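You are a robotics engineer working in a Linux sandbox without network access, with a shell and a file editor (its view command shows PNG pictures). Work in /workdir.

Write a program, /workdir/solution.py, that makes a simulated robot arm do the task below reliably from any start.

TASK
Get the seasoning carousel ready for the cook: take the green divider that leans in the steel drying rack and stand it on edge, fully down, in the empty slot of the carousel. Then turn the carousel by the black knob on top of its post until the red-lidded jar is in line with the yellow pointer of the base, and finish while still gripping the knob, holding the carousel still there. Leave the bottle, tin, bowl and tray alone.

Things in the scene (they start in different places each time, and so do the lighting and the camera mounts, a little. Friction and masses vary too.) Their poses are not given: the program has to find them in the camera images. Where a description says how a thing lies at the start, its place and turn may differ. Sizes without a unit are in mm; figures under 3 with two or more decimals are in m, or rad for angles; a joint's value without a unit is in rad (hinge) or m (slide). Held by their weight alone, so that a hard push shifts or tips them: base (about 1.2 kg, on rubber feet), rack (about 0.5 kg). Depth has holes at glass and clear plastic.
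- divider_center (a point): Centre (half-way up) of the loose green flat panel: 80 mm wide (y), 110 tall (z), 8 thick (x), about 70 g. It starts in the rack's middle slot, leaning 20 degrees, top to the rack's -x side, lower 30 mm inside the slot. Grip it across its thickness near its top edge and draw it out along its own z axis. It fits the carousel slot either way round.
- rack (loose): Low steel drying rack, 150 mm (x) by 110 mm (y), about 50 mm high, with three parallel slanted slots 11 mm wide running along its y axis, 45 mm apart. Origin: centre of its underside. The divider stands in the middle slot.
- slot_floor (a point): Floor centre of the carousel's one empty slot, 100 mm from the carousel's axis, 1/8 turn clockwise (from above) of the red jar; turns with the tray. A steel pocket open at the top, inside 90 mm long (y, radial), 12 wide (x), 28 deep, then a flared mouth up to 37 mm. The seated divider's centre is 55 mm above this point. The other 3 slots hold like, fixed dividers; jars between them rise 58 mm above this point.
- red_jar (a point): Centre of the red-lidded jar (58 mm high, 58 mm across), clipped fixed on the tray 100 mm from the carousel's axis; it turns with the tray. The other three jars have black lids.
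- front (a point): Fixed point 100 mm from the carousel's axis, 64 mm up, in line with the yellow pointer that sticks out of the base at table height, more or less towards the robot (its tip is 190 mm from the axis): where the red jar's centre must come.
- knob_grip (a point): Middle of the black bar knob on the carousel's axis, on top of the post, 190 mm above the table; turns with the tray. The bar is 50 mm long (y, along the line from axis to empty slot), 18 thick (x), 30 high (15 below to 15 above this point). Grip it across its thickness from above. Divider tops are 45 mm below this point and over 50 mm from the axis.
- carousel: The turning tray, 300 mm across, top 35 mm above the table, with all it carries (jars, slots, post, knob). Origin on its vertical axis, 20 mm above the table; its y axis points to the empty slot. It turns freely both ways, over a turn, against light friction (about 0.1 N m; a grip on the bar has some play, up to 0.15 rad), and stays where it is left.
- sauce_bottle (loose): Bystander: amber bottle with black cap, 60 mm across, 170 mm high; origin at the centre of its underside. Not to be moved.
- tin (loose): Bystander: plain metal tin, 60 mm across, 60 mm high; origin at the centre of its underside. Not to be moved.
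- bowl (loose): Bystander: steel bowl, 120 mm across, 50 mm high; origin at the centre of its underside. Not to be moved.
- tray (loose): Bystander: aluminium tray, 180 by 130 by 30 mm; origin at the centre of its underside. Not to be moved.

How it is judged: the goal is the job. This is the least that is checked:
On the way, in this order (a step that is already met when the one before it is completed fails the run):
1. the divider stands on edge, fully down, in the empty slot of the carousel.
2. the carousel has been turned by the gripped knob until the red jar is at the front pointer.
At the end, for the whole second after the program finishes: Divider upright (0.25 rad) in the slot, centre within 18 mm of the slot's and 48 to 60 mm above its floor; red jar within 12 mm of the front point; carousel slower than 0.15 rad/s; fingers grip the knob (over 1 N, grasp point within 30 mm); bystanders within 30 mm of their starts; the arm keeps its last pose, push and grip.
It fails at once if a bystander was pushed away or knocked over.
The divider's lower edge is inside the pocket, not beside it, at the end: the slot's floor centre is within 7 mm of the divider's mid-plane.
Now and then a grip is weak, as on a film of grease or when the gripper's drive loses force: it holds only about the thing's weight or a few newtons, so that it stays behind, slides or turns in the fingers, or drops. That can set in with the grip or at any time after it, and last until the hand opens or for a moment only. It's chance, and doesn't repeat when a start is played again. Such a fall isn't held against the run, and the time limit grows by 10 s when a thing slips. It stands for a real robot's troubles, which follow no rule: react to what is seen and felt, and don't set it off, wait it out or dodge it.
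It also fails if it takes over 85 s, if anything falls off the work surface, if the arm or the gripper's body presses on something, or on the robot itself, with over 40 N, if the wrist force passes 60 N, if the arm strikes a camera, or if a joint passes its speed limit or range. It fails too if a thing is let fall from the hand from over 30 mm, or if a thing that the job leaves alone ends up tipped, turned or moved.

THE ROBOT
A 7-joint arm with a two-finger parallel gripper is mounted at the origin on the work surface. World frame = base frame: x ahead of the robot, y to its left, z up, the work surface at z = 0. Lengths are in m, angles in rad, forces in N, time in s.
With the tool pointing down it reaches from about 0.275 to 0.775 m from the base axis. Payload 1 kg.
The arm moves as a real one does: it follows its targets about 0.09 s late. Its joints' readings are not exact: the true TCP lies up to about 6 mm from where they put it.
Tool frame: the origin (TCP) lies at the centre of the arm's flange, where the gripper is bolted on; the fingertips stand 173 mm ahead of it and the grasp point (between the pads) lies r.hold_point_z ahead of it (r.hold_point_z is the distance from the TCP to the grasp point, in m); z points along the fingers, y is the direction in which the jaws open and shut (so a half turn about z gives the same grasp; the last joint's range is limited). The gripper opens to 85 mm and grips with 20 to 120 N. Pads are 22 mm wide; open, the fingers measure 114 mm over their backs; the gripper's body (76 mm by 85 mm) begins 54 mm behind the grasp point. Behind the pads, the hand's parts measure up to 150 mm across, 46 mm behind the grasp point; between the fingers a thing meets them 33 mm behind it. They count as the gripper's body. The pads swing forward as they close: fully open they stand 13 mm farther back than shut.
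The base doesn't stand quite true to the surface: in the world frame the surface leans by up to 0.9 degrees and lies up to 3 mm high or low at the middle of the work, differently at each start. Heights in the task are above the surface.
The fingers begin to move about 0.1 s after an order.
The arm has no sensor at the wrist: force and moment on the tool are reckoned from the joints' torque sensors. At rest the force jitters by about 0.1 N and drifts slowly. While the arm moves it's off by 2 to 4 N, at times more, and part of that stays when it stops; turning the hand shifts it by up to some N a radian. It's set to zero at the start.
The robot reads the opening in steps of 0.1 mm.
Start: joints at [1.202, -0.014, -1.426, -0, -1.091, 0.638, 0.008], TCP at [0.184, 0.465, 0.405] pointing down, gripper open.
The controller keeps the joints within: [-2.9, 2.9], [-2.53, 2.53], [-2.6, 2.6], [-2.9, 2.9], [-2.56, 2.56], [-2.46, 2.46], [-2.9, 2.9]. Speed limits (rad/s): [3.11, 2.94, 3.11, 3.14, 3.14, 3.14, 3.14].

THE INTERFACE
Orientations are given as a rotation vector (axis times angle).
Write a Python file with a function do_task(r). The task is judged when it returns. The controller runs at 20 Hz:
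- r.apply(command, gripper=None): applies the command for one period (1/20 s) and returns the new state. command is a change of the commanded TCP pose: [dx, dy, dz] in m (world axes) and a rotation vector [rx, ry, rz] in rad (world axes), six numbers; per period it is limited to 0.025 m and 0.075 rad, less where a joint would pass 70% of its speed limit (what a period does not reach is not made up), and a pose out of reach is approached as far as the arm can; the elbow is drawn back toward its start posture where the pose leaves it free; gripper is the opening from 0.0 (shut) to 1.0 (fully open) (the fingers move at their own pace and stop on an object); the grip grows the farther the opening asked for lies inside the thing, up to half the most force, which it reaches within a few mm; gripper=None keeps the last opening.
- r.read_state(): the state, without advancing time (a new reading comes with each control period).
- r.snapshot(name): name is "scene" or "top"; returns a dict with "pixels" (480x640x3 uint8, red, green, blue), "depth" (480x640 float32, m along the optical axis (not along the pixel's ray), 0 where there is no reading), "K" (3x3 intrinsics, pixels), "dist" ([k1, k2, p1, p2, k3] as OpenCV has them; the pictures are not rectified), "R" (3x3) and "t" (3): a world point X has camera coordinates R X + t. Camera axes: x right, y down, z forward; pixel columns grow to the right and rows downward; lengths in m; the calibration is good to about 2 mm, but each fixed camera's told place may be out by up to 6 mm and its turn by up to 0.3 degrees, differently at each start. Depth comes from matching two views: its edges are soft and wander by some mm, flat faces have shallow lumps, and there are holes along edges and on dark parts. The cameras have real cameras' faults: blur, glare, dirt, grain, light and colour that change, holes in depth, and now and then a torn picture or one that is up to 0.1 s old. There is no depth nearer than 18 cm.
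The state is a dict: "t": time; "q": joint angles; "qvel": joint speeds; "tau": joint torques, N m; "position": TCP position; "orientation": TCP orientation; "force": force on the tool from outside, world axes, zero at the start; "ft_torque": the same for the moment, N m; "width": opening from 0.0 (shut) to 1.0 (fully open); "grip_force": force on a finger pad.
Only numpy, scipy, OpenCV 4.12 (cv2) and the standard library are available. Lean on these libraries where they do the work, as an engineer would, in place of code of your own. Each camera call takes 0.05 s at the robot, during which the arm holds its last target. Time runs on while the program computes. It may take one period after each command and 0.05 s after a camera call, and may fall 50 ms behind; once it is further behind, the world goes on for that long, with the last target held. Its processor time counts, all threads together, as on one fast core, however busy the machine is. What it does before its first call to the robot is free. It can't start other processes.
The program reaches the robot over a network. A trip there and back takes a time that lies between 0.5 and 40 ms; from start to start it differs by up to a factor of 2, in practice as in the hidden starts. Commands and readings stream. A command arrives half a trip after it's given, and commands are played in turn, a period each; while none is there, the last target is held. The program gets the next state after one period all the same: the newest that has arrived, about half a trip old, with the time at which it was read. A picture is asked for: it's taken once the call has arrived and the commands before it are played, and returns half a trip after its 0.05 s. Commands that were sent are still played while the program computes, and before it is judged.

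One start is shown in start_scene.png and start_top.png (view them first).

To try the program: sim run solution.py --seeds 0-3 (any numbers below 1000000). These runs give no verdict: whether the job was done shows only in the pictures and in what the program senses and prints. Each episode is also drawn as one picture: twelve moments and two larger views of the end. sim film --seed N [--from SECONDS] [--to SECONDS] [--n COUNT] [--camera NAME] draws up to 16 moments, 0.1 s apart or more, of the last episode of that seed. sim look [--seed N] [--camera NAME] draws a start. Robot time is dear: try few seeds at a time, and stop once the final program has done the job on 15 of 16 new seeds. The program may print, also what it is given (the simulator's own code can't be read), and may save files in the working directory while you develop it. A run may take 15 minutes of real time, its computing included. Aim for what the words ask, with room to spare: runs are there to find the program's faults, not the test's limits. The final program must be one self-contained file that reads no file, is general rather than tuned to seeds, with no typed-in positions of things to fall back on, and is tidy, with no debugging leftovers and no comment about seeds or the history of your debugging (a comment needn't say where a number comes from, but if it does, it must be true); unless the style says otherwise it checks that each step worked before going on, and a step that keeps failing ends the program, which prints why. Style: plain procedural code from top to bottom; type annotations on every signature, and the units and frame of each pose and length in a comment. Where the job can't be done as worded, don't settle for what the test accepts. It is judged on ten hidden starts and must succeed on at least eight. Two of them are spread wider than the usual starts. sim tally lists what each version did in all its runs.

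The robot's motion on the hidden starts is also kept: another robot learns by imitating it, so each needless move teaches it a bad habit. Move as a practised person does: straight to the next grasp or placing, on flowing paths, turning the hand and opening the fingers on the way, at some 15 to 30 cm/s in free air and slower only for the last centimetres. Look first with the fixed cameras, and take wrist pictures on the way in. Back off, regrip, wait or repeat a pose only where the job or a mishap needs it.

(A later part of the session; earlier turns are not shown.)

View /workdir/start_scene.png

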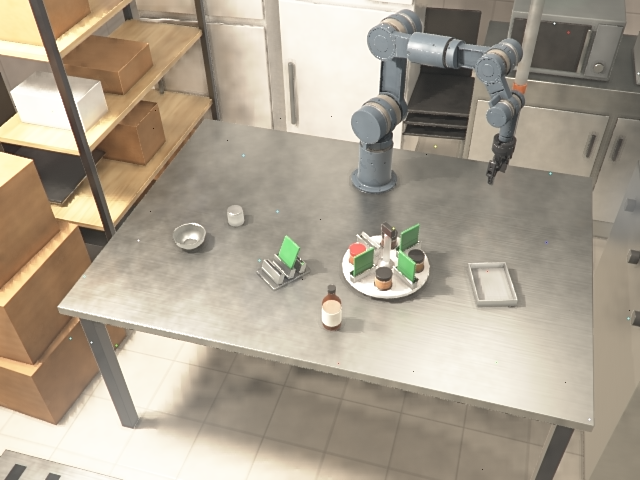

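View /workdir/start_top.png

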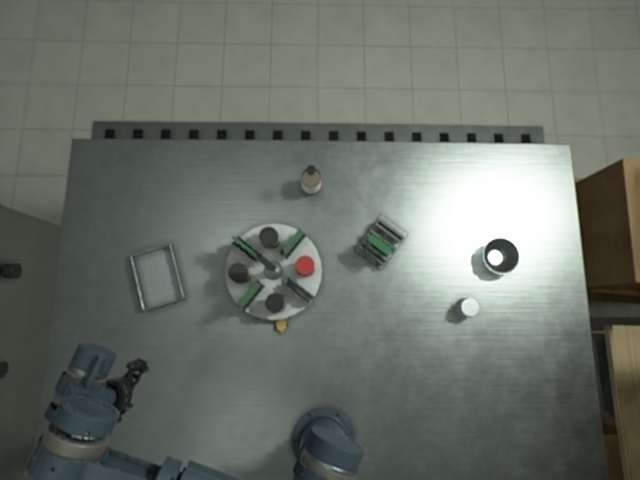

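```bash
cd /workdir; cat > solution.py <<'E'
"""Stand the loose divider in the carousel, then turn the red jar to the pointer.

Things are located by fitting a rendered model to the green-against-red signal of the
pictures. The scene camera also measures the divider in the hand, which ties the arm's
readings to the cameras.

Lengths are in m, angles in rad, forces in N and times in s, unless noted. Frames:
  world     the robot's base frame as the top camera sees it.
  table     the world frame, tilted and raised onto the work surface.
  carousel  on the surface under the axis; z up, y towards the empty slot.
  panel     at a divider's centre; x through its thickness, y along its width, z up.
  hand      the tool's axes, at the grasp point.
A "frame" is a 4x4 matrix from such a frame to the world. A "hand pose" is
[x, y, z, tilt x, tilt y, yaw] of the hand frame in the world: the hand points down,
is turned by yaw (not wrapped) and then tilted by the rotation vector (tilt x, tilt y, 0).
"""
from dataclasses import dataclass, field, replace
from typing import Any, Callable

import cv2
import numpy as np

cv2.setNumThreads(1)

Array = np.ndarray
Solid = tuple[Array, int]            # corners of a convex body (m, world) and its paint
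Group = tuple[Array, list[Solid]]    # a place (m, world) and the solids there, far to near
Leg = tuple[Array, float]            # hand pose to reach and the speed (m/s) on the way
Window = tuple[Array, Array]         # first and past-the-last pixel (column, row)

# The things (m; heights are above the surface).
PANEL_HALF_HEIGHT = 0.055
RING_RADIUS = 0.100                  # of slots and jars about the axis
SLOT_FLOOR = 0.035
SLOT_MOUTH = 0.072
LID_HEIGHT = 0.093
RED_JAR_BEARING = 0.75 * np.pi       # rad, carousel frame
RACKED_HEIGHT = 0.064                # of the divider's centre in the rack
RACKED_LEAN = 0.44                   # rad: the slot's slant and the play in it
RACK_SLANT = 0.35                    # rad

# The motion.
PERIOD = 0.05                        # s
FAST, BRISK, SLOW, TOUCH = 0.28, 0.18, 0.08, 0.03    # m/s
TURN_RATE = 1.2                      # rad/s
WRIST_RANGE = 2.75                   # rad, of the last joint, with a margin
GRIP_DEPTH = 0.017                   # m, grasp point below the divider's top edge
KNOB_GRIP_HEIGHT = 0.194             # m; the fingertips stay clear of the post
CRUISE_HEIGHT = 0.250                # m, grasp point of the empty hand
OVER_BOTTLE, OVER_KNOB = 0.190, 0.228    # m, lower edge of the carried divider
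STROKE = 0.085                       # m, the gripper's full opening
AJAR, SHUT = 0.55, 0.0               # shares of the stroke
FIRM_GRIP = 30.0                     # N on a pad
CONTACT = 4.5                        # N
TRIES = 4

# The rendering. Paints 1 to 3 are the fixed dividers, counted from the empty slot.
GREY, LOOSE_UPPER, LOOSE_LOWER, TOP_EDGE, RED_LID, RED_JAR, PAINTS = 0, 4, 5, 6, 7, 8, 9
OVERSAMPLE = 4
COLOUR_BLUR = {"top": 2.0, "scene": 0.8}    # pixels


class TaskError(Exception):
    """A step has failed for good."""


@dataclass
class View:
    """A denoised, white-balanced picture and its camera (as in r.snapshot)."""
    K: Array
    dist: Array
    R: Array
    t: Array
    blur: float      # pixels
    rgb: Array
    green: Array     # positive on green, negative on red, zero on grey


@dataclass
class Fit:
    """A model fitted to pictures."""
    x: Array         # its parameters
    cost: float      # robust sum of squares, priors included
    misfit: float    # share of the colour signal left unexplained


@dataclass
class Scene:
    """What is known of the things on the table."""
    table: Array         # table frame
    carousel: Array      # x, y (m) and turn (rad) of the carousel frame in the table frame
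    pointer: float       # rad, bearing of the pointer from the axis, table frame
    scene_shift: Array   # m, world: where the scene camera sees a point, minus where it is
    points: Array        # m, table frame: the top camera's depth points


@dataclass
class Arm:
    """The robot and what is known of its hand."""
    robot: Any
    state: dict
    target: Array        # commanded hand pose, in the arm's own readings
    # m, world: where the hand is, minus where the readings put it
    offset: Array = field(default_factory=lambda: np.zeros(3))
    # the divider's centre along the hand's x and z (m), and its turn about the hand's y (rad)
    hold: Array = field(default_factory=lambda: np.zeros(3))


# ---------------------------------------------------------------- geometry

def frame_at(position: Any = (0, 0, 0), rotvec: Any = (0, 0, 0)) -> Array:
    """4x4 matrix of a shift (m) and a rotation vector (rad)."""
    frame = np.eye(4)
    frame[:3, :3] = cv2.Rodrigues(np.array(rotvec, float))[0]
    frame[:3, 3] = position
    return frame


def transform(frame: Array, points: Any) -> Array:
    """Points (m) given in a frame, in that frame's parent."""
    return np.asarray(points) @ frame[:3, :3].T + frame[:3, 3]


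def wrap(angle: float, period: float = 2 * np.pi) -> float:
    """The equivalent angle (rad) nearest to zero."""
    return (angle + period / 2) % period - period / 2


def upright(table: Array, place: Array) -> Array:
    """Frame standing on the table at x, y (m) with a turn (rad), table frame."""
    return table @ frame_at((place[0], place[1], 0), (0, 0, place[2]))


def racked_frame(table: Array, place: Array) -> Array:
    """Panel frame of a divider in the rack at x, y (m), turn, lean (rad), table frame."""
    return upright(table, place) @ frame_at((0, 0, RACKED_HEIGHT), (0, -place[3], 0))


def hand_frame(pose: Array) -> Array:
    """Hand frame of a hand pose."""
    tilted = frame_at(pose[:3], (pose[3], pose[4], 0))
    return tilted @ frame_at(rotvec=(0, 0, pose[5])) @ np.diag([1.0, -1.0, -1.0, 1.0])


def hand_pose(frame: Array, near_yaw: float, period: float = 2 * np.pi) -> Array:
    """Hand pose of a hand frame; its yaw (rad) is moved by whole periods to near_yaw."""
    up = -frame[:3, 2]
    tilt = np.cross((0, 0, 1), up) / np.sinc(np.arccos(min(up[2], 1.0)) / np.pi)
    level = frame_at(rotvec=-tilt) @ frame
    yaw = near_yaw + wrap(np.arctan2(level[1, 0], level[0, 0]) - near_yaw, period)
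    return np.r_[frame[:3, 3], tilt[:2], yaw]


def panel_in_hand(hold: Array) -> Array:
    """Matrix from the panel frame to the hand frame, for a hold as in Arm."""
    axes = np.array([[0, 1, 0, 0], [1, 0, 0, 0], [0, 0, -1, 0], [0, 0, 0, 1.0]])
    return frame_at((hold[0], 0, hold[1]), (0, hold[2], 0)) @ axes


def box(xs: tuple, ys: tuple, zs: tuple) -> Array:
    """Corners (m) of a box with the given bounds."""
    return np.array([(x, y, z) for x in xs for y in ys for z in zs])


def ring(centre: Any, radius: float, height: float, bearings: Array) -> Array:
    """Points (m) on a level circle, at the given bearings (rad)."""
    return np.c_[centre[0] + radius * np.cos(bearings), centre[1] + radius * np.sin(bearings),
                 np.full(len(bearings), height)]


def drum(radius: float, bottom: float, top: float) -> Array:
    """Corners (m) of a prism that stands in for an upright cylinder."""
    bearings = np.arange(12) * np.pi / 6
    return np.vstack([ring((0, 0), radius, height, bearings) for height in (bottom, top)])


def both_sides(corners: Array, axis: int) -> list[tuple[Array, Array]]:
    """A wall on the positive side of an axis and its mirror image, with outward normals."""
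    normal = np.eye(3)[axis]
    return [(corners, normal), (corners * (1 - 2 * normal), -normal)]


# ---------------------------------------------------------------- models (m)

# Panel frame; the pocket's walls are placed about a seated divider.
PANEL = box((-0.004, 0.004), (-0.04, 0.04), (-0.055, 0.055))
PANEL_LOWER = box((-0.004, 0.004), (-0.04, 0.04), (-0.055, -0.02))
PANEL_UPPER = box((-0.004, 0.004), (-0.04, 0.04), (-0.02, 0.055))
PANEL_TOP = box((-0.004, 0.004), (-0.04, 0.04), (0.055,))
RACK_WALLS = both_sides(box((0.0055, 0.0085), (-0.05, 0.05), (-0.06, -0.026)), 0)
POCKET_WALLS = (both_sides(np.r_[box((0.006, 0.008), (-0.047, 0.047), (-0.055, -0.027)),
                                 box((0.012, 0.014), (-0.047, 0.047), (-0.018,))], 0)
                + both_sides(box((-0.008, 0.008), (0.045, 0.047), (-0.055, -0.027)), 1))
# Carousel frame; jar and lid are about their own axis.
SEAT = frame_at((0, RING_RADIUS, SLOT_FLOOR + PANEL_HALF_HEIGHT))
JAR, LID = drum(0.026, SLOT_FLOOR, 0.080), drum(0.029, 0.080, LID_HEIGHT)
POST, KNOB = drum(0.011, SLOT_FLOOR, 0.175), box((-0.009, 0.009), (-0.025, 0.025), (0.175, 0.205))
CAROUSEL_BOUNDS = drum(0.145, 0.06, 0.15)
# Hand frame, with the fingers nearly shut.
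HAND_BODY = drum(0.039, -0.25, -0.054)
FINGERS = (both_sides(box((-0.011, 0.011), (0.004, 0.015), (-0.02, 0.018)), 1)
           + both_sides(np.r_[box((-0.015, 0.015), (0.006, 0.02), (-0.02,)),
                              box((-0.015, 0.015), (0.006, 0.055), (-0.055,))], 1))


def eye_of(view: View) -> Array:
    """The camera's place (m, world)."""
    return -view.R.T @ view.t


def between(view: View, frame: Array, walls: list, inner: list[Solid]) -> list[Solid]:
    """Solids enclosed by grey walls given in a frame, ordered from far to near."""
    towards_eye = (eye_of(view) - frame[:3, 3]) @ frame[:3, :3]
    far = [(transform(frame, wall), GREY) for wall, out in walls if out @ towards_eye <= 0]
    near = [(transform(frame, wall), GREY) for wall, out in walls if out @ towards_eye > 0]
    return far + inner + near


def loose_solids(panel: Array) -> list[Solid]:
    """The loose divider in a panel frame; its two parts may be lit differently."""
    parts = ((PANEL_LOWER, LOOSE_LOWER), (PANEL_UPPER, LOOSE_UPPER), (PANEL_TOP, TOP_EDGE))
    return [(transform(panel, corners), paint) for corners, paint in parts]


def hand_solids(view: View, hand: Array, held: list[Solid]) -> list[Solid]:
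    """The gripper in a hand frame, around what it holds."""
    return between(view, hand, FINGERS, held) + [(transform(hand, HAND_BODY), GREY)]


def carousel_groups(view: View, carousel: Array, in_slot: list[Solid]) -> list[Group]:
    """The carousel in a carousel frame, with the solids in or over its empty slot."""
    groups = [(carousel[:3, 3], [(transform(carousel, part), GREY) for part in (POST, KNOB)])]
    jar_centre = ring((0, 0), RING_RADIUS, 0, np.array([RED_JAR_BEARING]))[0]
    for index in range(4):
        quarter = carousel @ frame_at(rotvec=(0, 0, index * np.pi / 2))
        seat = quarter @ SEAT
        fixed = [(transform(seat, PANEL), index), (transform(seat, PANEL_TOP), TOP_EDGE)]
        groups.append((seat[:3, 3], between(view, seat, POCKET_WALLS, fixed if index else in_slot)))
        groups.append((transform(quarter, jar_centre),
                       [(transform(quarter, JAR + jar_centre), GREY if index else RED_JAR),
                        (transform(quarter, LID + jar_centre), GREY if index else RED_LID)]))
    return groups


# ---------------------------------------------------------------- pictures and fitting

def project(view: View, points: Array) -> Array:
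    """Pixels (column, row) of points (m, world)."""
    rotvec = cv2.Rodrigues(view.R)[0]
    return cv2.projectPoints(points, rotvec, view.t, view.K, view.dist)[0][:, 0]


def sample(view: View, image: Array, points: Array) -> Array:
    """Values of one of a view's images at points (m, world)."""
    pixels = project(view, points).astype(np.float32)
    return cv2.remap(image, pixels[None], None, cv2.INTER_LINEAR)[0]


def make_view(shots: list[dict], camera: str, shift: Array) -> View:
    """Merge three snapshots; shift (m, world) is the camera's known error."""
    first, second, third = (shot["pixels"] for shot in shots)
    median = np.maximum(np.minimum(first, second), np.minimum(np.maximum(first, second), third))
    K, dist, R, t = (np.array(shots[0][key], float) for key in ("K", "dist", "R", "t"))
    rgb = median.astype(np.float32)
    view = View(K, dist, R, t + R @ shift, COLOUR_BLUR[camera], rgb, rgb[..., 1])
    # The steel table gives the white balance; clipping keeps its glare colourless.
    steel = sample(view, rgb, np.mgrid[0.2:0.8:20j, -0.6:0.6:30j, 0:1].reshape(3, -1).T.copy())
    steel = steel[steel.max(axis=1) <= max(240, np.percentile(steel.max(axis=1), 10))] + 1
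    tint = np.median(steel / steel.mean(axis=1, keepdims=True), axis=0)
    rgb = np.minimum(rgb / tint, 255 / tint.max())
    return replace(view, rgb=rgb, green=rgb @ np.float32([-0.6, 1.0, -0.4]))


def snapshots(arm: Arm, camera: str) -> list[dict]:
    """Three snapshots, so that a torn or stale one is outvoted."""
    shots = [arm.robot.snapshot(camera) for _ in range(3)]
    arm.state = arm.robot.read_state()
    return shots


def look(arm: Arm, scene: Scene) -> View:
    """A fresh view from the scene camera."""
    return make_view(snapshots(arm, "scene"), "scene", scene.scene_shift)


def window_around(view: View, points: Array, margin: int) -> Window:
    """The part of the picture that shows points (m, world), with a margin (pixels)."""
    pixels = project(view, points)
    size = np.array(view.green.shape[::-1])
    low = np.clip(pixels.min(axis=0) - margin, 0, size - 8).astype(int)
    return low, np.clip(pixels.max(axis=0) + margin, low + 8, size).astype(int)


def crop(view: View, window: Window) -> Array:
    """The green signal in a window."""
    low, high = window
    return view.green[low[1]:high[1], low[0]:high[0]]


def draw(view: View, window: Window, groups: list[Group]) -> Array:
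    """Oversampled image of the paint that each pixel of a window shows."""
    low, high = window
    eye = eye_of(view)
    groups = sorted(groups, key=lambda group: -np.hypot(*(group[0] - eye)[:2]))
    solids = [solid for _, members in groups for solid in members]
    pixels = project(view, np.concatenate([corners for corners, _ in solids]))
    sixteenths = np.round(((pixels - low + 0.5) * OVERSAMPLE - 0.5) * 16).astype(np.int32)
    paints = np.zeros((high - low)[::-1] * OVERSAMPLE, np.uint8)
    start = 0
    for corners, paint in solids:
        outline = cv2.convexHull(sixteenths[start:start + len(corners)])
        cv2.fillConvexPoly(paints, outline, paint, cv2.LINE_8, 4)
        start += len(corners)
    return paints


def shade(view: View, paints: Array, levels: Array) -> Array:
    """The signal that the camera would give for a drawing, with a level for each paint."""
    fine = cv2.LUT(paints, np.pad(levels, (0, 256 - PAINTS)).astype(np.float32))
    coarse = cv2.resize(fine, None, fx=1 / OVERSAMPLE, fy=1 / OVERSAMPLE,
                        interpolation=cv2.INTER_AREA)
    return cv2.GaussianBlur(coarse, (0, 0), view.blur)


def explain(view: View, window: Window, groups: list[Group]) -> tuple[Array, Array, Array, Array]:
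    """Signal in a window (1 on green), each paint's cover, the best levels, what is left."""
    seen = crop(view, window).ravel()
    seen = seen - np.median(seen)
    seen = seen / max(np.percentile(seen, 98.5), 8.0)
    paints = draw(view, window, groups)
    cover = np.array([shade(view, paints, unit).ravel() for unit in np.eye(PAINTS)], float)
    levels = np.linalg.solve(cover @ cover.T + 0.1 * np.eye(PAINTS), cover @ seen)
    return seen, cover, levels, levels @ cover - seen


def fit_model(sights: list[tuple[View, Window]], model: Callable[[View, Array], list[Group]],
              start: Array, steps: Any, prior: Callable[[Array], Array], rounds: int = 8) -> Fit:
    """Robust Gauss-Newton fit of a model to windows, with the paints' levels left free.

    steps are small changes of the parameters, of like effect on the picture;
    prior gives the residuals of what else is known, in standard deviations.
    """
    x, moves = np.array(start, float), np.diag(steps)
    for _ in range(rounds + 1):
        errors = prior(x)
        slopes = np.array([prior(x + move) - errors for move in moves])
        normal, gradient = slopes @ slopes.T + 1e-3 * np.eye(len(x)), slopes @ errors
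        cost, unexplained, signal = errors @ errors, 0.0, 0.0
        for view, window in sights:
            seen, cover, levels, errors = explain(view, window, model(view, x))
            weights = 1 / np.sqrt(1 + (errors / 0.3) ** 2)
            cost += 0.18 * np.sum(1 / weights - 1)
            unexplained, signal = unexplained + errors @ errors, signal + seen @ seen
            if rounds:
                slopes = np.array([shade(view, draw(view, window, model(view, x + move)),
                                         levels).ravel() for move in moves]) - (seen + errors)
                slopes -= np.linalg.solve(cover @ cover.T + 0.1 * np.eye(PAINTS),
                                          cover @ slopes.T).T @ cover
                normal += (slopes * weights) @ slopes.T
                gradient += (slopes * weights) @ errors
        change = -np.linalg.solve(normal, gradient) * bool(rounds)
        x = x + change * steps
        if np.abs(change).max() < 0.2:
            break
    return Fit(x, float(cost), float(unexplained / signal))


# ---------------------------------------------------------------- finding the things

def depth_points(shots: list[dict]) -> Array:
    """Points (m, world) on and just above the work surface, from snapshots of one camera."""
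    depths = np.array([shot["depth"] for shot in shots])
    counts = (depths > 0).sum(axis=0)
    rows, columns = np.nonzero(counts)
    depth = depths.sum(axis=0)[rows, columns] / counts[rows, columns]
    K, dist, R, t = (np.array(shots[0][key], float) for key in ("K", "dist", "R", "t"))
    rays = cv2.undistortPoints(np.float32(np.c_[columns, rows])[:, None], K, dist)[:, 0]
    points = (np.c_[rays, np.ones(len(rays))] * depth[:, None] - t) @ R
    return points[np.all((points > (0.1, -0.7, -0.04)) & (points < (0.95, 0.7, 0.22)), axis=1)]


def find_table(points: Array) -> Array:
    """Table frame, from depth points (m, world)."""
    points = points[::10]
    terms = np.c_[points[:, :2], np.ones(len(points))]
    plane = np.array([0, 0, np.median(points[:, 2])])
    for tolerance in (0.015, 0.008, 0.005):
        near = np.abs(terms @ plane - points[:, 2]) < tolerance
        plane = np.linalg.lstsq(terms[near], points[near, 2], rcond=None)[0]
    return frame_at((0, 0, plane[2]), (plane[1], -plane[0], 0))


def find_carousel(top: View, table: Array, points: Array) -> Array:
    """Carousel's x, y (m) and turn (rad) in the table frame: a raised disc with a red lid."""
    cell, corner = 0.005, np.array([0.0, -0.75])    # m, table frame
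    cells = ((points[:, :2] - corner) / cell).astype(int)
    raised = np.zeros((200, 300), np.float32)
    raised[cells[:, 0], cells[:, 1]] = np.where(points[:, 2] > 0.02, 1, -1)
    disc = cv2.circle(np.zeros((61, 61), np.float32), (30, 30), 30, 1, -1)
    best = np.unravel_index(cv2.filter2D(raised, -1, disc).argmax(), raised.shape)
    centre = corner + (np.array(best) + 0.5) * cell
    bearings = np.radians(np.arange(360.0))
    lids = transform(table, ring(centre, RING_RADIUS, LID_HEIGHT, bearings))
    red = bearings[sample(top, cv2.GaussianBlur(top.green, (0, 0), 4), lids).argmin()]
    guess = np.r_[centre, red - RED_JAR_BEARING]
    window = window_around(top, transform(upright(table, guess), CAROUSEL_BOUNDS), 6)
    fit = fit_model([(top, window)], lambda view, x: carousel_groups(view, upright(table, x), []),
                    guess, (0.001, 0.001, 0.01), lambda x: (x - guess) / (0.02, 0.02, 0.2))
    if fit.misfit > 0.6:
        raise TaskError("the carousel was not found")
    return fit.x


def find_pointer(top: View, table: Array, centre: Array) -> float:
    """Bearing (rad, table frame) of the yellow pointer from the axis at centre (m, table)."""
    bearings = np.arctan2(-centre[1], -centre[0]) + np.radians(np.arange(-90, 90, 0.5))
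    rgb = np.mean([sample(top, top.rgb, transform(table, ring(centre, radius, 0.005, bearings)))
                   for radius in np.linspace(0.164, 0.182, 7)], axis=0)
    yellow = rgb[:, :2].min(axis=1) - rgb[:, 2]
    yellow -= np.median(yellow)
    if yellow.max() < 6:
        raise TaskError("the yellow pointer was not found")
    near = np.abs(bearings - bearings[yellow.argmax()]) < 0.15
    return float(np.average(bearings, weights=near * np.maximum(yellow - 0.4 * yellow.max(), 0)))


def find_scene_shift(side: View, carousel: Array) -> Array:
    """The scene camera's error (m, world) across its line of sight to the carousel frame."""
    bounds = transform(carousel, CAROUSEL_BOUNDS)
    inner, outer = window_around(side, bounds, 2), window_around(side, bounds, 16)
    levels = np.array([0, 1, 1, 1, 0, 0, 1, -1, 0])
    template = shade(side, draw(side, inner, carousel_groups(side, carousel, [])), levels)
    match = cv2.minMaxLoc(cv2.matchTemplate(crop(side, outer), template, cv2.TM_CCOEFF))[3]
    distance = (side.R @ carousel[:3, 3] + side.t)[2]
    guess = (outer[0] + match - inner[0]) * distance / side.K[0, 0]    # m, camera frame
    across = side.R[:2]
    fit = fit_model([(side, outer)],
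                    lambda view, x: carousel_groups(view, frame_at(x @ across) @ carousel, []),
                    guess, (0.001, 0.001), lambda x: (x - guess) / 0.02)
    if fit.misfit > 0.6:
        raise TaskError("the scene camera does not show the carousel")
    return fit.x @ across


def survey(arm: Arm) -> tuple[Scene, View, View]:
    """Find table, carousel and pointer; also gives the top and the scene camera's views."""
    top_shots, side_shots = snapshots(arm, "top"), snapshots(arm, "scene")
    top, side = make_view(top_shots, "top", np.zeros(3)), make_view(side_shots, "scene", np.zeros(3))
    points = depth_points(top_shots)
    table = find_table(points)
    points = transform(np.linalg.inv(table), points)
    carousel = find_carousel(top, table, points)
    shift = find_scene_shift(side, upright(table, carousel))
    scene = Scene(table, carousel, find_pointer(top, table, carousel), shift, points)
    return scene, top, replace(side, t=side.t + side.R @ shift)


def fit_racked(scene: Scene, views: list[View], guess: Array, others: list[Solid]) -> Fit:
    """Fit the divider in the rack (as for racked_frame); others may hide parts of it."""
    def model(view: View, x: Array) -> list[Group]:
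        panel = racked_frame(scene.table, x)
        return (carousel_groups(view, upright(scene.table, scene.carousel), [])
                + [(panel[:3, 3], between(view, panel, RACK_WALLS, loose_solids(panel)) + others)])

    corners = transform(racked_frame(scene.table, guess), PANEL)
    return fit_model([(view, window_around(view, corners, 8)) for view in views], model, guess,
                     (0.001, 0.001, 0.02, 0.02), lambda x: (x - guess) / (0.02, 0.02, 0.3, 0.03))


def find_racked(scene: Scene, top: View, side: View) -> Array | None:
    """Place of the divider in the rack (as for racked_frame), or None if it is not there."""
    points = scene.points
    outside = np.hypot(*(points[:, :2] - scene.carousel[:2]).T) > 0.16
    points = points[outside & (points[:, 2] > 0.085) & (points[:, 2] < 0.135)]
    if len(points) == 0:
        return None
    green = sample(top, top.green, transform(scene.table, points))
    edge = points[green > max(0.35 * green.max(), 5), :2]
    if len(edge) < 12:
        return None
    edge = edge[np.hypot(*(edge - np.median(edge, axis=0)).T) < 0.06]
    middle = edge.mean(axis=0)
    normal = np.linalg.svd(edge - middle, full_matrices=False)[2][1]
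    # The top edge alone does not tell which way the divider leans.
    guesses = [np.r_[middle + 0.019 * way, np.arctan2(way[1], way[0]), RACKED_LEAN]
               for way in (normal, -normal)]
    best = min((fit_racked(scene, [top, side], guess, []) for guess in guesses),
               key=lambda fit: fit.misfit)
    return best.x if best.misfit < 0.35 else None


def read_pose(arm: Arm) -> Array:
    """Hand pose according to the arm's readings."""
    tool = frame_at(arm.state["position"], arm.state["orientation"])
    return hand_pose(tool @ frame_at((0, 0, arm.robot.hold_point_z)), arm.target[5])


def seen_hand(arm: Arm) -> Array:
    """Hand frame in the world, at the latest reading."""
    return frame_at(arm.offset) @ hand_frame(read_pose(arm))


def measure_grasp(arm: Arm, scene: Scene) -> None:
    """Set the arm's offset and hold from a look at the divider, gripped but still racked.

    The divider stands on the rack's floor, which fixes its distance from the camera.
    """
    view = look(arm, scene)
    reading = hand_frame(read_pose(arm))
    guess = np.r_[arm.offset, arm.hold]
    foot_height = RACKED_HEIGHT - PANEL_HALF_HEIGHT * np.cos(RACKED_LEAN)    # m, table frame
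    to_table = np.linalg.inv(scene.table)

    def panel_of(x: Array) -> Array:
        return frame_at(x[:3]) @ reading @ panel_in_hand(x[3:])

    def model(view: View, x: Array) -> list[Group]:
        panel = panel_of(x)
        racked = between(view, panel, RACK_WALLS, loose_solids(panel))
        return (carousel_groups(view, upright(scene.table, scene.carousel), [])
                + [(panel[:3, 3], hand_solids(view, frame_at(x[:3]) @ reading, racked))])

    def prior(x: Array) -> Array:
        foot = transform(to_table @ panel_of(x), (0, 0, -PANEL_HALF_HEIGHT))
        return np.r_[(x - guess) / (0.01, 0.01, 0.01, 0.01, 0.01, 0.01),
                     (foot[2] - foot_height) / 0.001]

    window = window_around(view, transform(panel_of(guess), PANEL), 8)
    fit = fit_model([(view, window)], model, guess, (0.001,) * 5 + (0.02,), prior)
    if fit.misfit < 0.35:
        arm.offset, arm.hold = fit.x[:3], fit.x[3:]


def measure_held(arm: Arm, scene: Scene, drift: float) -> bool:
    """Update offset, hold and the carousel's turn from a look at the divider over the slot.

    drift (m) is how far the offset may have changed. Tells whether the divider has slipped.
    """
    view = look(arm, scene)
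    reading = hand_frame(read_pose(arm))
    known = np.r_[arm.offset, arm.hold, scene.carousel[2]]

    def model(view: View, x: Array) -> list[Group]:
        hand = frame_at(x[:3]) @ reading
        held = hand_solids(view, hand, loose_solids(hand @ panel_in_hand(x[3:6])))
        return carousel_groups(view, upright(scene.table, np.r_[scene.carousel[:2], x[6]]), held)

    def fit_from(start: Array, hold_spread: tuple, rounds: int) -> Fit:
        spread = np.r_[drift, drift, drift / 2, hold_spread, 0.03]
        return fit_model([(view, window)], model, start, (0.001,) * 5 + (0.02, 0.01),
                         lambda x: (x - known) / spread, rounds)

    corners = transform(seen_hand(arm) @ panel_in_hand(arm.hold), PANEL)
    window = window_around(view, corners, 14)
    tight, loose = (0.0005, 0.0005, 0.01), (0.01, 0.015, 0.3)
    firm = fit_from(known, tight, 6)
    start = firm.x
    if firm.misfit > 0.15:
        swings = [known + (0, 0, 0, (arm.hold[1] + slide) * np.sin(turn),
                           (arm.hold[1] + slide) * np.cos(turn) - arm.hold[1], turn, 0)
                  for slide in (-0.015, 0, 0.012, 0.024) for turn in np.linspace(-0.6, 0.6, 5)]
        start = min(swings, key=lambda x: fit_from(x, loose, 0).cost)
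    free = fit_from(start, loose, 8)
    slipped = free.cost < firm.cost - 8
    best = free if slipped else firm
    arm.offset, arm.hold, scene.carousel[2] = best.x[:3], best.x[3:6], best.x[6]
    return slipped


def measure_turn(arm: Arm, scene: Scene, expected: float) -> None:
    """Update the filled carousel's place from a look; expected (rad) is its likely turn."""
    view = look(arm, scene)
    hand = seen_hand(arm)
    guess = np.r_[scene.carousel[:2], expected, 0, 0]    # last two: the divider's play (m, rad)

    def model(view: View, x: Array) -> list[Group]:
        carousel = upright(scene.table, x)
        panel = (carousel @ frame_at((0, RING_RADIUS + x[3], SLOT_FLOOR), (0, x[4], 0))
                 @ frame_at((0, 0, PANEL_HALF_HEIGHT)))
        return (carousel_groups(view, carousel, loose_solids(panel))
                + [(eye_of(view), hand_solids(view, hand, []))])

    def fit_from(turn: float, rounds: int) -> Fit:
        return fit_model([(view, window)], model, guess + (0, 0, turn, 0, 0),
                         (0.001, 0.001, 0.01, 0.001, 0.02),
                         lambda x: (x - guess) / (0.003, 0.003, 0.5, 0.004, 0.08), rounds)

    window = window_around(view, transform(upright(scene.table, guess), CAROUSEL_BOUNDS), 6)
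    fit = fit_from(0.0, 8)
    if fit.misfit > 0.25:
        turn = min(np.arange(-np.pi, np.pi, 0.12), key=lambda turn: fit_from(turn, 0).cost)
        fit = min(fit, fit_from(turn, 8), key=lambda fit: fit.cost)
    if fit.misfit > 0.6:
        raise TaskError("the carousel's turn can not be seen")
    scene.carousel = fit.x[:3]


# ---------------------------------------------------------------- moving

def command(arm: Arm, target: Array, opening: float | None = None) -> None:
    """Command a hand pose (in the arm's readings) and an opening for one period."""
    to_flange = frame_at((0, 0, -arm.robot.hold_point_z))
    old, new = hand_frame(arm.target) @ to_flange, hand_frame(target) @ to_flange
    turn = cv2.Rodrigues(new[:3, :3] @ old[:3, :3].T)[0].ravel()
    arm.state = arm.robot.apply(np.r_[new[:3, 3] - old[:3, 3], turn], opening)
    arm.target = target.copy()


def pause(arm: Arm, periods: int, opening: float | None = None) -> None:
    """Hold the pose."""
    for _ in range(periods):
        command(arm, arm.target, opening)


def aimed_pose(arm: Arm) -> Array:
    """The commanded hand pose, in the world."""
    return arm.target + np.r_[arm.offset, 0, 0, 0]


def plan(arm: Arm, legs: list[Leg]) -> Array:
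    """Targets (arm's readings), one a period, along the legs with rounded corners and ends."""
    poses, times = [arm.target], [0.0]
    for pose, speed in legs:
        pose = pose - np.r_[arm.offset, 0, 0, 0]
        change = pose - poses[-1]
        times.append(times[-1] + max(np.linalg.norm(change[:3]) / speed,
                                     np.linalg.norm(change[3:]) / TURN_RATE, 1e-3))
        poses.append(pose)
    kernel = np.hanning(11)[1:-1]
    ticks = np.arange(2 - len(kernel), np.ceil(times[-1] / PERIOD) + len(kernel)) * PERIOD
    return np.array([np.convolve(np.interp(ticks, times, values), kernel / kernel.sum(), "valid")
                     for values in np.transpose(poses)]).T


def move(arm: Arm, legs: list[Leg], opening: float | None = None,
         stop: Callable[[], bool] = lambda: False) -> bool:
    """Follow the legs in one flowing motion; False if stop() has cut it short."""
    for target in plan(arm, legs):
        command(arm, target, opening)
        if stop():
            return False
    return True


def give_way(arm: Arm, rest_force: Array) -> Array:
    """One period's yielding (m, world) to the force beyond rest_force (N, world)."""
    force = arm.state["force"] - rest_force
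    beyond = force - np.clip(force, -1.5, 1.5)
    return np.clip(beyond * (6e-5, 6e-5, 4e-5), -0.001, 0.001)


def free_run(scene: Scene, start: Array, end: Array) -> float:
    """Share of the way from start to end (m, world) that is clear of tall things."""
    tall = transform(scene.table, scene.points[scene.points[:, 2] > 0.065])[:, :2] - start[:2]
    tall = tall[np.hypot(*tall.T) > 0.075]    # without the divider itself
    way = (end - start)[:2]
    length = max(np.linalg.norm(way), 1e-6)
    along, aside = tall @ way / length, tall @ (way[1], -way[0]) / length
    blocked = along[(np.abs(aside) < 0.09) & (along > 0)] - 0.11
    return float(np.clip(blocked.min(initial=0.2) / length, 0, 0.5))


def wrist_angle(position: Array, yaw: float) -> float:
    """The last joint's angle (rad) for a hand pointing down at a position (m, world)."""
    return np.arctan2(position[1], position[0]) - yaw


def half_turns(position: Array, yaw: float) -> list[float]:
    """The yaws (rad) that give the same grasp at a position (m, world), within the wrist's range."""
    yaws = wrap(yaw) + np.pi * np.arange(-2, 3)
    return [yaw for yaw in yaws if abs(wrist_angle(position, yaw)) < WRIST_RANGE]


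def turn_left(scene: Scene) -> float:
    """The shortest turn (rad) that brings the red jar to the pointer."""
    return wrap(scene.pointer - RED_JAR_BEARING - scene.carousel[2])


def turn_within_range(scene: Scene, yaw: float) -> float:
    """The turn (rad) to make on the knob from a yaw (rad): all that is left, if the wrist can."""
    wrist = wrist_angle(scene.carousel, yaw)
    short = turn_left(scene)
    for turn in (short, short - np.sign(short) * 2 * np.pi):
        if abs(wrist - turn) < WRIST_RANGE and abs(turn) < 1.25 * np.pi:
            return turn
    return float(np.clip(short, wrist - WRIST_RANGE, wrist + WRIST_RANGE))


def bar_yaw(scene: Scene, yaw: float, position: Array) -> tuple[float, float]:
    """Cost and yaw (rad) of the best grasp along slot and knob, coming from a yaw (rad)."""
    def cost(option: float) -> float:
        turn = turn_within_range(scene, option)
        unfinished = (abs(wrap(turn - turn_left(scene))) > 1e-3
                      or abs(wrist_angle(scene.carousel, option)) > WRIST_RANGE)
        return abs(option - yaw) + abs(turn) + 10 * unfinished

    return min((cost(option), option)
               for option in half_turns(position, scene.carousel[2] + np.pi / 2))


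# ---------------------------------------------------------------- the steps

def holds_divider(arm: Arm) -> bool:
    """Whether the fingers stand at the divider's thickness."""
    return 0.004 < arm.state["width"] * STROKE < 0.014


def along_hand(pose: Array, back: float) -> Array:
    """A hand pose moved back (m) along the fingers."""
    return pose - np.r_[hand_frame(pose)[:3, 2] * back, 0, 0, 0]


def over_slot(arm: Arm, scene: Scene, height: float, yaw: float, outward: float = 0.0) -> Array:
    """Hand pose near a yaw (rad) that holds the divider upright over the slot.

    Its lower edge is at height (m, table frame), and outward (m) of the slot's centre.
    """
    panel = (upright(scene.table, scene.carousel)
             @ frame_at((0, RING_RADIUS + outward, height + PANEL_HALF_HEIGHT)))
    if abs(wrap(yaw - scene.carousel[2] - np.pi / 2)) > np.pi / 2:
        panel = panel @ frame_at(rotvec=(0, 0, np.pi))
    return hand_pose(panel @ np.linalg.inv(panel_in_hand(arm.hold)), yaw)


def grasp_divider(arm: Arm, scene: Scene, place: Array) -> bool:
    """Reach for the divider in the rack (place as for racked_frame) and grip it."""
    arm.hold = np.array([0, PANEL_HALF_HEIGHT - GRIP_DEPTH, 0])
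    # Gripped half-way into its play, the divider does not bind in the slot.
    lean = (RACK_SLANT + RACKED_LEAN) / 2
    panel = (racked_frame(scene.table, place) @ frame_at((0, 0, -0.04), (0, place[3] - lean, 0))
             @ frame_at((0, 0, 0.04)))
    here = aimed_pose(arm)
    grasp = hand_pose(panel @ np.linalg.inv(panel_in_hand(arm.hold)), here[5])
    slot = (upright(scene.table, scene.carousel) @ SEAT)[:3, 3]
    grasp[5] = min(half_turns(along_hand(grasp, 0.3), grasp[5]),
                   key=lambda yaw: abs(yaw - here[5]) + bar_yaw(scene, yaw, slot)[0])
    entry = along_hand(grasp, 0.07)
    legs = [(entry, FAST), (along_hand(grasp, 0.015), BRISK), (grasp, SLOW)]
    if np.linalg.norm(here[:2] - entry[:2]) > 0.1:
        crest = entry + (here - entry) * free_run(scene, grasp, here) * (1, 1, 0, 0.5, 0.5, 0.5)
        crest[2] = CRUISE_HEIGHT
        legs.insert(0, (crest, FAST))
    move(arm, legs, AJAR)
    for _ in range(20):
        pause(arm, 1, SHUT)
        if arm.state["grip_force"] > FIRM_GRIP:
            break
    pause(arm, 1)
    return holds_divider(arm) and arm.state["grip_force"] > FIRM_GRIP


def carry_divider(arm: Arm, scene: Scene) -> bool:
    """Draw the divider out of the rack and bring it over the slot; False if the grip fails."""
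    grasp = aimed_pose(arm)
    drawn = along_hand(grasp, 0.045)
    yaw = bar_yaw(scene, grasp[5], (upright(scene.table, scene.carousel) @ SEAT)[:3, 3])[1]
    hover = over_slot(arm, scene, OVER_BOTTLE, yaw)
    track = np.linspace(drawn[:2], hover[:2], 50)
    if np.hypot(*(track - scene.carousel[:2]).T).min() < 0.085:
        hover = over_slot(arm, scene, OVER_KNOB, yaw)
    share = free_run(scene, grasp, hover)
    crest = drawn + (hover - drawn) * share
    crest[2:] = np.r_[hover[2], drawn[3:] + (hover - drawn)[3:] * max(share, 0.25)]

    def weak_in_rack() -> bool:
        lifted = np.linalg.norm(aimed_pose(arm)[:3] - grasp[:3])
        return lifted < 0.022 and arm.state["grip_force"] < FIRM_GRIP

    legs = [(drawn, 0.12), (crest, FAST), (hover, FAST)]
    if move(arm, legs, stop=lambda: weak_in_rack() or not holds_divider(arm)):
        return True
    if weak_in_rack():
        move(arm, [(grasp, SLOW)])
    return False


def lower_divider(arm: Arm, scene: Scene, outward: float) -> float:
    """Lower the divider into the slot, outward (m) of its centre, until it touches.

    Gives how far outward (m) of the divider's middle the touch was felt.
    """
    yaw = arm.target[5]
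    lined_up, mouth, floor = (over_slot(arm, scene, height, yaw, outward) for height in
                              (SLOT_MOUTH + 0.03, SLOT_MOUTH + 0.006, SLOT_FLOOR - 0.005))
    legs = [(mouth, 0.12), (floor, TOUCH)]
    if aimed_pose(arm)[2] > lined_up[2]:
        legs.insert(0, (lined_up, FAST))
    history = []    # force (N) and moment (N m) on the tool, world axes

    def load() -> Array:
        return history[-1] - np.median(history[-12:-2] or history, axis=0)

    def touched() -> bool:
        history.append(np.r_[arm.state["force"], arm.state["ft_torque"]])
        threshold = CONTACT if aimed_pose(arm)[2] < mouth[2] else 2 * CONTACT
        return load()[2] > threshold or not holds_divider(arm)

    move(arm, legs, stop=touched)
    pause(arm, 1)
    touched()
    force, moment = load()[:3], load()[3:]
    command(arm, np.r_[arm.target[:2], read_pose(arm)[2] + 0.0003, arm.target[3:]])
    lever = hand_frame(arm.target)[:3, 2] * (arm.robot.hold_point_z + arm.hold[1] + PANEL_HALF_HEIGHT)
    across = upright(scene.table, scene.carousel)[:3, 0]
    return float((moment - np.cross(lever, force)) @ across / max(force[2], CONTACT))


def insert_divider(arm: Arm, scene: Scene) -> bool:
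    """Stand the held divider on the slot's floor; False if it gets lost."""
    pause(arm, 2)
    measure_held(arm, scene, 0.003)
    outward, nudge = 0.0, 0.005    # m, along the slot
    for _ in range(TRIES + 1):
        touch = lower_divider(arm, scene, outward)
        if not holds_divider(arm):
            return False
        slipped = measure_held(arm, scene, 0.001)
        seat = upright(scene.table, scene.carousel) @ SEAT
        error = (np.linalg.inv(seat) @ seen_hand(arm) @ panel_in_hand(arm.hold))[:3, 3]
        if np.all(np.abs(error) < (0.008, 0.015, 0.009)):
            return True
        print(f"The divider stopped {1000 * error[2]:.0f} mm above the slot's floor; trying again.")
        if not slipped:
            outward -= nudge * np.sign(touch)
            nudge *= 0.8
        lifted = aimed_pose(arm)
        lifted[2] = max(lifted[2], over_slot(arm, scene, SLOT_MOUTH + 0.008, lifted[5])[2])
        move(arm, [(lifted, SLOW),
                   (over_slot(arm, scene, SLOT_MOUTH + 0.008, lifted[5], outward), SLOW)])
    raise TaskError("the divider does not go down into the slot")


def release(arm: Arm) -> None:
    """Open the fingers far enough to move off."""
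    for _ in range(10):
        pause(arm, 1, AJAR)
        if arm.state["width"] > 0.3:
            break


def find_divider_again(arm: Arm, scene: Scene, place: Array, lookout: Array) -> Array:
    """After a failed grip, find the divider in the rack (as for racked_frame).

    lookout is a hand pose at which the arm hides nothing from the cameras.
    """
    release(arm)
    if np.linalg.norm(aimed_pose(arm)[:2] - place[:2]) < 0.1:
        view = look(arm, scene)
        fit = fit_racked(scene, [view], np.r_[place[:3], RACKED_LEAN],
                         hand_solids(view, seen_hand(arm), [])[-3:])
        if fit.misfit < 0.25:
            return fit.x
    clear = along_hand(aimed_pose(arm), 0.05)
    above = np.r_[clear[:2], max(clear[2], CRUISE_HEIGHT), clear[3:]]
    move(arm, [(clear, BRISK), (above, FAST), (lookout, FAST)])
    fresh, top, side = survey(arm)
    scene.carousel, scene.points = fresh.carousel, fresh.points
    place = find_racked(scene, top, side)
    if place is None:
        raise TaskError("the divider has fallen where it can not be picked up")
    return place


def place_divider(arm: Arm, scene: Scene, place: Array) -> None:
    """Take the divider from its place in the rack (as for racked_frame) to the slot."""
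    lookout = arm.target.copy()
    for _ in range(TRIES):
        if grasp_divider(arm, scene, place):
            measure_grasp(arm, scene)
            if carry_divider(arm, scene) and insert_divider(arm, scene):
                release(arm)
                return
        print("The grip on the divider failed; looking for it again.")
        place = find_divider_again(arm, scene, place, lookout)
    raise TaskError("the grip on the divider keeps failing")


def reach_knob(arm: Arm, scene: Scene) -> None:
    """Bring the open fingers to either side of the knob."""
    here = aimed_pose(arm)
    knob = upright(scene.table, scene.carousel) @ frame_at((0, 0, KNOB_GRIP_HEIGHT), (np.pi, 0, 0))
    grasp = hand_pose(knob, here[5])
    grasp[5] = bar_yaw(scene, here[5], scene.carousel)[1]
    if abs(grasp[5] - here[5]) < 0.3:
        # The slot is in line with the bar, so the fingers slide on from its end.
        risen = np.r_[here[:2] + 0.15 * (grasp - here)[:2], grasp[2] + 0.005, grasp[3:]]
        legs = [(risen, BRISK), (grasp, 0.15)]
    else:
        legs = [(np.r_[here[:2], CRUISE_HEIGHT, here[3:]], BRISK),
                (np.r_[grasp[:2], CRUISE_HEIGHT, grasp[3:]], FAST), (grasp, 0.12)]
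    move(arm, legs, AJAR)


def holds_knob(arm: Arm) -> bool:
    """Whether the fingers grip the bar firmly across its thickness."""
    return 0.012 < arm.state["width"] * STROKE < 0.024 and arm.state["grip_force"] > FIRM_GRIP


def grip_knob(arm: Arm) -> Array:
    """Shut the fingers, letting the knob centre the hand; gives the force (N, world) at rest."""
    pause(arm, 3, 0.38)
    rest_force = np.array(arm.state["force"])
    for opening in np.r_[np.linspace(0.34, 0.14, 8), np.full(3, SHUT)]:
        command(arm, arm.target + np.r_[give_way(arm, rest_force), 0, 0, 0], float(opening))
    return rest_force


def turn_knob(arm: Arm, turn: float, rest_force: Array) -> None:
    """Turn the gripped knob (rad), yielding so that the base is not pushed about."""
    yaws = plan(arm, [(aimed_pose(arm) + (0, 0, 0, 0, 0, turn), SLOW)])[:, 5]
    for yaw in np.r_[yaws, np.full(3, yaws[-1])]:
        command(arm, np.r_[arm.target[:3] + give_way(arm, rest_force), arm.target[3:5], yaw])


def turn_carousel(arm: Arm, scene: Scene) -> None:
    """Turn the red jar to the pointer and keep hold of the knob."""
    reach_knob(arm, scene)
    rest_force = grip_knob(arm)
    for _ in range(2 * TRIES):
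        turn = turn_within_range(scene, arm.target[5])
        if not holds_knob(arm) or abs(turn) < min(abs(turn_left(scene)), 0.02):
            print("Gripping the knob anew.")
            release(arm)
            measure_turn(arm, scene, scene.carousel[2])
            reach_knob(arm, scene)
            rest_force = grip_knob(arm)
            turn = turn_within_range(scene, arm.target[5])
        if holds_knob(arm):
            turn_knob(arm, turn, rest_force)
            measure_turn(arm, scene, scene.carousel[2] + turn)
            if abs(turn_left(scene)) < 0.04 and holds_knob(arm):
                return
    raise TaskError("the red jar could not be brought to the pointer")


def do_task(r: Any) -> None:
    """Do the job, or print why it can not be done."""
    arm = Arm(r, r.read_state(), np.zeros(6))
    arm.target = read_pose(arm)
    try:
        scene, top, side = survey(arm)
        place = find_racked(scene, top, side)
        if place is None:
            raise TaskError("the divider was not found in the rack")
        place_divider(arm, scene, place)
        turn_carousel(arm, scene)
        print("The divider is in its slot and the red jar is at the pointer.")
    except TaskError as error:
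        print(f"Stopped: {error}.")
E
cat > t3.py <<'E'
import solution as S, lib, time, numpy as np, pickle, cv2, inspect
np.set_printoptions(precision=1,suppress=True,linewidth=200)
DBG=[];FITS=[]
_f=S.fit_model
def fm(sights,model,start,steps,prior,rounds=8):
    t=time.time(); f=_f(sights,model,start,steps,prior,rounds)
    if rounds:
        FITS.append((f,time.time()-t))
        for v,w in sights:
            seen,c,l,e=S.explain(v,w,model(v,f.x)); sh=(w[1]-w[0])[::-1]
            DBG.append(np.hstack([v.rgb[w[0][1]:w[1][1],w[0][0]:w[1][0],::-1].clip(0,255).astype(np.uint8)]+[cv2.applyColorMap(np.clip(a.reshape(sh)*100+128,0,255).astype(np.uint8),cv2.COLORMAP_TURBO) for a in(seen,-e)]))
    return f
S.fit_model=fm
from t1 import mont
class Fake:
    hold_point_z=.1547
    def __init__(s,D,st): s.D=D;s.i=0;s.st=st
    def snapshot(s,c): s.i+=1; return s.D[c][s.i%min(3,len(s.D[c]))]
    def read_state(s): return s.st
def start(n):
    D=lib.load(n); r=Fake(D,D['state']); arm=S.Arm(r,r.st,np.zeros(6)); sc,top,side=S.survey(arm); return arm,sc,S.find_racked(sc,top,side)
if __name__=='__main__':
  for n in range(12):
    FITS.clear(); t=time.time(); arm,sc,p=start(n); t=time.time()-t
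    Q=sc.points;c1=sc.carousel;L=Q[(abs(Q[:,2]-.093)<.008)]; cs=[]
    for k in range(4):
        a=c1[2]+3*np.pi/4+k*np.pi/2; q=c1[:2]+.1*np.array([np.cos(a),np.sin(a)]); cs.append(L[np.hypot(*(L[:,:2]-q).T)<.04].mean(0))
    print(n,c1*[1e3,1e3,57.3],'lid',(np.mean(cs,0)-[*c1[:2],.093])*1e3,sc.scene_shift*1e3,p*[1e3,1e3,57.3,57.3],'%.1f'%np.degrees(S.turn_left(sc)),['%.2f %d'%(f.misfit,1e3*t) for f,t in FITS],'%.2f'%t)
  DBG.clear()
  for i in(0,1):
    R=pickle.load(open(f'data/r{i}.pkl','rb')); arm,sc,p=start(R['seed']); del DBG[-6:]; arm.hold=np.array([0,.04,0])
    for tag,s,pic in R['pics']:
        arm.robot.D=pic;arm.robot.st=s;FITS.clear()
        if tag=='grip': S.measure_grasp(arm,sc)
        elif tag in('high','low','down'): print(S.measure_held(arm,sc,.003 if tag=='high' else .001))
        elif tag=='knob': S.measure_turn(arm,sc,sc.carousel[2])
        else: continue
        seat=S.upright(sc.table,sc.carousel)@S.SEAT
        print(tag,(np.linalg.inv(seat)@S.seen_hand(arm)@S.panel_in_hand(arm.hold))[:3,3]*1e3,[(str(f.x*1e3),'%.1f %.2f %d'%(f.cost,f.misfit,1e3*t)) for f,t in FITS])
  mont(DBG,'a.png',2,3)
E
OMP_NUM_THREADS=1 python3 t3.py
```

View /workdir/a.png

```text
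0 [ 506.3 -163.5   72.2] lid [-0.1  0.9 -1.2] [-1.2  3.7  0.3] [526.8 273.6  44.5  25.5] -49.6 ['0.02 24', '0.08 26', '0.39 67', '0.05 66'] 0.33
1 [550.8 258.3 -32.8] lid [-2.7 -1.7 -1. ] [ 4.  -7.2 -2. ] [538.1 -21.  -16.3  26.2] 98.2 ['0.04 22', '0.08 18', '0.02 28', '0.29 61'] 0.28
2 [ 547.2  -91.5 -106.2] lid [-1.   0.9 -1.3] [-2.3  8.1  0.2] [551.5 171.5 -28.5  25.4] 132.2 ['0.04 21', '0.05 17', '0.02 36', '0.29 62'] 0.26
3 [ 559.6   94.5 -107. ] lid [-3.8 -1.2 -1.5] [ 3.4  1.2 -3.8] [ 523.9 -231.6  -12.4   26. ] 156.0 ['0.12 21', '0.03 12', '0.01 27', '0.29 60'] 0.24
4 [ 548.1 -230.8  -73.4] lid [-0.7  1.5 -0.9] [-10.7  -4.6  13.4] [614.6 167.9 -15.5  25.3] 99.4 ['0.07 27', '0.11 21', '0.08 60', '0.35 62'] 0.29
5 [576.4 165.2 -11.9] lid [-1.7 -2.  -0.2] [-4.2 -8.4  6.9] [487.9 -60.7 -27.6  26.1] 46.9 ['0.08 27', '0.26 9', '0.02 37', '0.32 62'] 0.26
6 [ 503.9 -222.4   -6.9] lid [-1.4  1.8 -0.8] [ 3.2 -5.4 -1.8] [647.  123.2   2.6  25.6] 46.5 ['0.09 26', '0.08 18', '0.04 64', '0.33 45'] 0.28
7 [596.2 107.9 197.3] lid [-1.8 -0.3 -1. ] [-5.9  7.2  4.1] [ 446.  -167.   -10.6   25.9] -164.8 ['0.05 28', '0.22 14', '0.01 62', '0.24 62'] 0.29
8 [524.2 -76.1 152.9] lid [ 0.1  1.3 -0.8] [ 6.7 -2.2 -6.4] [519.4 206.5  17.   26.6] -94.5 ['0.05 27', '0.06 13', '0.02 61', '0.30 62'] 0.29
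9 [519.4 228.6 -29.2] lid [-0.6 -2.6 -0.9] [-4.9  2.3  4.6] [ 463.2 -277.3   -5.6   26.2] 86.6 ['0.07 28', '0.04 13', '0.01 60', '0.27 61'] 0.28
10 [ 542.3 -196.7  -80.1] lid [-1.3  1.7 -1.6] [ 4.9  6.9 -7.3] [419.3  64.    0.6  25.6] 108.9 ['0.03 21', '0.05 17', '0.01 61', '0.19 61'] 0.28
11 [ 471.7 -281.1  140.1] lid [-1.3  1.7 -0.5] [ -1.5 -11.5   4.8] [462.5 119.9 -22.6  25.5] -116.8 ['0.08 10', '0.06 12', '0.03 56', '0.27 63'] 0.26
grip [-251.4 -162.3  -24.5] [('[-0.5 -2.5  1.5  0.7 43.7  0.8]', '6.8 0.02 46')]
False
high [  2.9   3.6 192.7] [('[   -0.1    -5.1     1.9     0.8    43.6     1.5 -1852.7]', '10.3 0.03 39'), ('[    1.1    -4.2     1.9     0.2    41.3    23.1 -1855.3]', '10.5 0.03 50')]
False
low [ 3.8  3.3 49.2] [('[   -0.3    -4.7     2.      0.7    43.6     1.8 -1853.4]', '14.8 0.06 11'), ('[   -0.1    -4.9     1.9    -2.4    41.1    18.5 -1853.5]', '11.7 0.04 49')]
False
down [ 5.   3.1 -7.3] [('[   -0.6    -4.1     2.1     0.6    43.6     3.7 -1849.3]', '12.0 0.06 12'), ('[   -0.2    -4.1     2.     -0.8    40.2    95.3 -1849.3]', '10.4 0.05 50')]
knob [  4.5 -98.1  64.3] [('[  548.    -91.2 -1848.9     2.     50.1]', '27.3 0.03 29')]
grip [ 203.6 -564.1  -24.7] [('[ 6.4  3.9 -1.5 -1.3 36.6  1.2]', '5.7 0.02 41')]
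False
high [  4.8   5.7 196.1] [('[   7.     2.5   -1.3   -1.3   36.6    0.9 -524.4]', '14.4 0.03 23'), ('[   7.2    2.5   -1.5   -1.3   35.3  -12.4 -524.5]', '14.0 0.03 51')]
False
low [ 3.3  6.7 53.2] [('[   7.1    2.2   -1.3   -1.5   36.6    3.  -523.8]', '37.3 0.17 17'), ('[   7.     3.    -1.3   -4.9   39.1   36.3 -522.1]', '33.0 0.15 28')]
False
down [ 1.4  6.9 25.1] [('[   7.     2.2   -1.3   -1.6   36.7    2.6 -543.1]', '46.8 0.22 18'), ('[   6.6    2.3   -1.2   -2.7   39.6    5.3 -545.7]', '45.0 0.21 29')]
knob [  3.8 -93.9  67.9] [('[ 519.7  228.6 -554.1   -5.5   18.8]', '80.2 0.12 52')]
```

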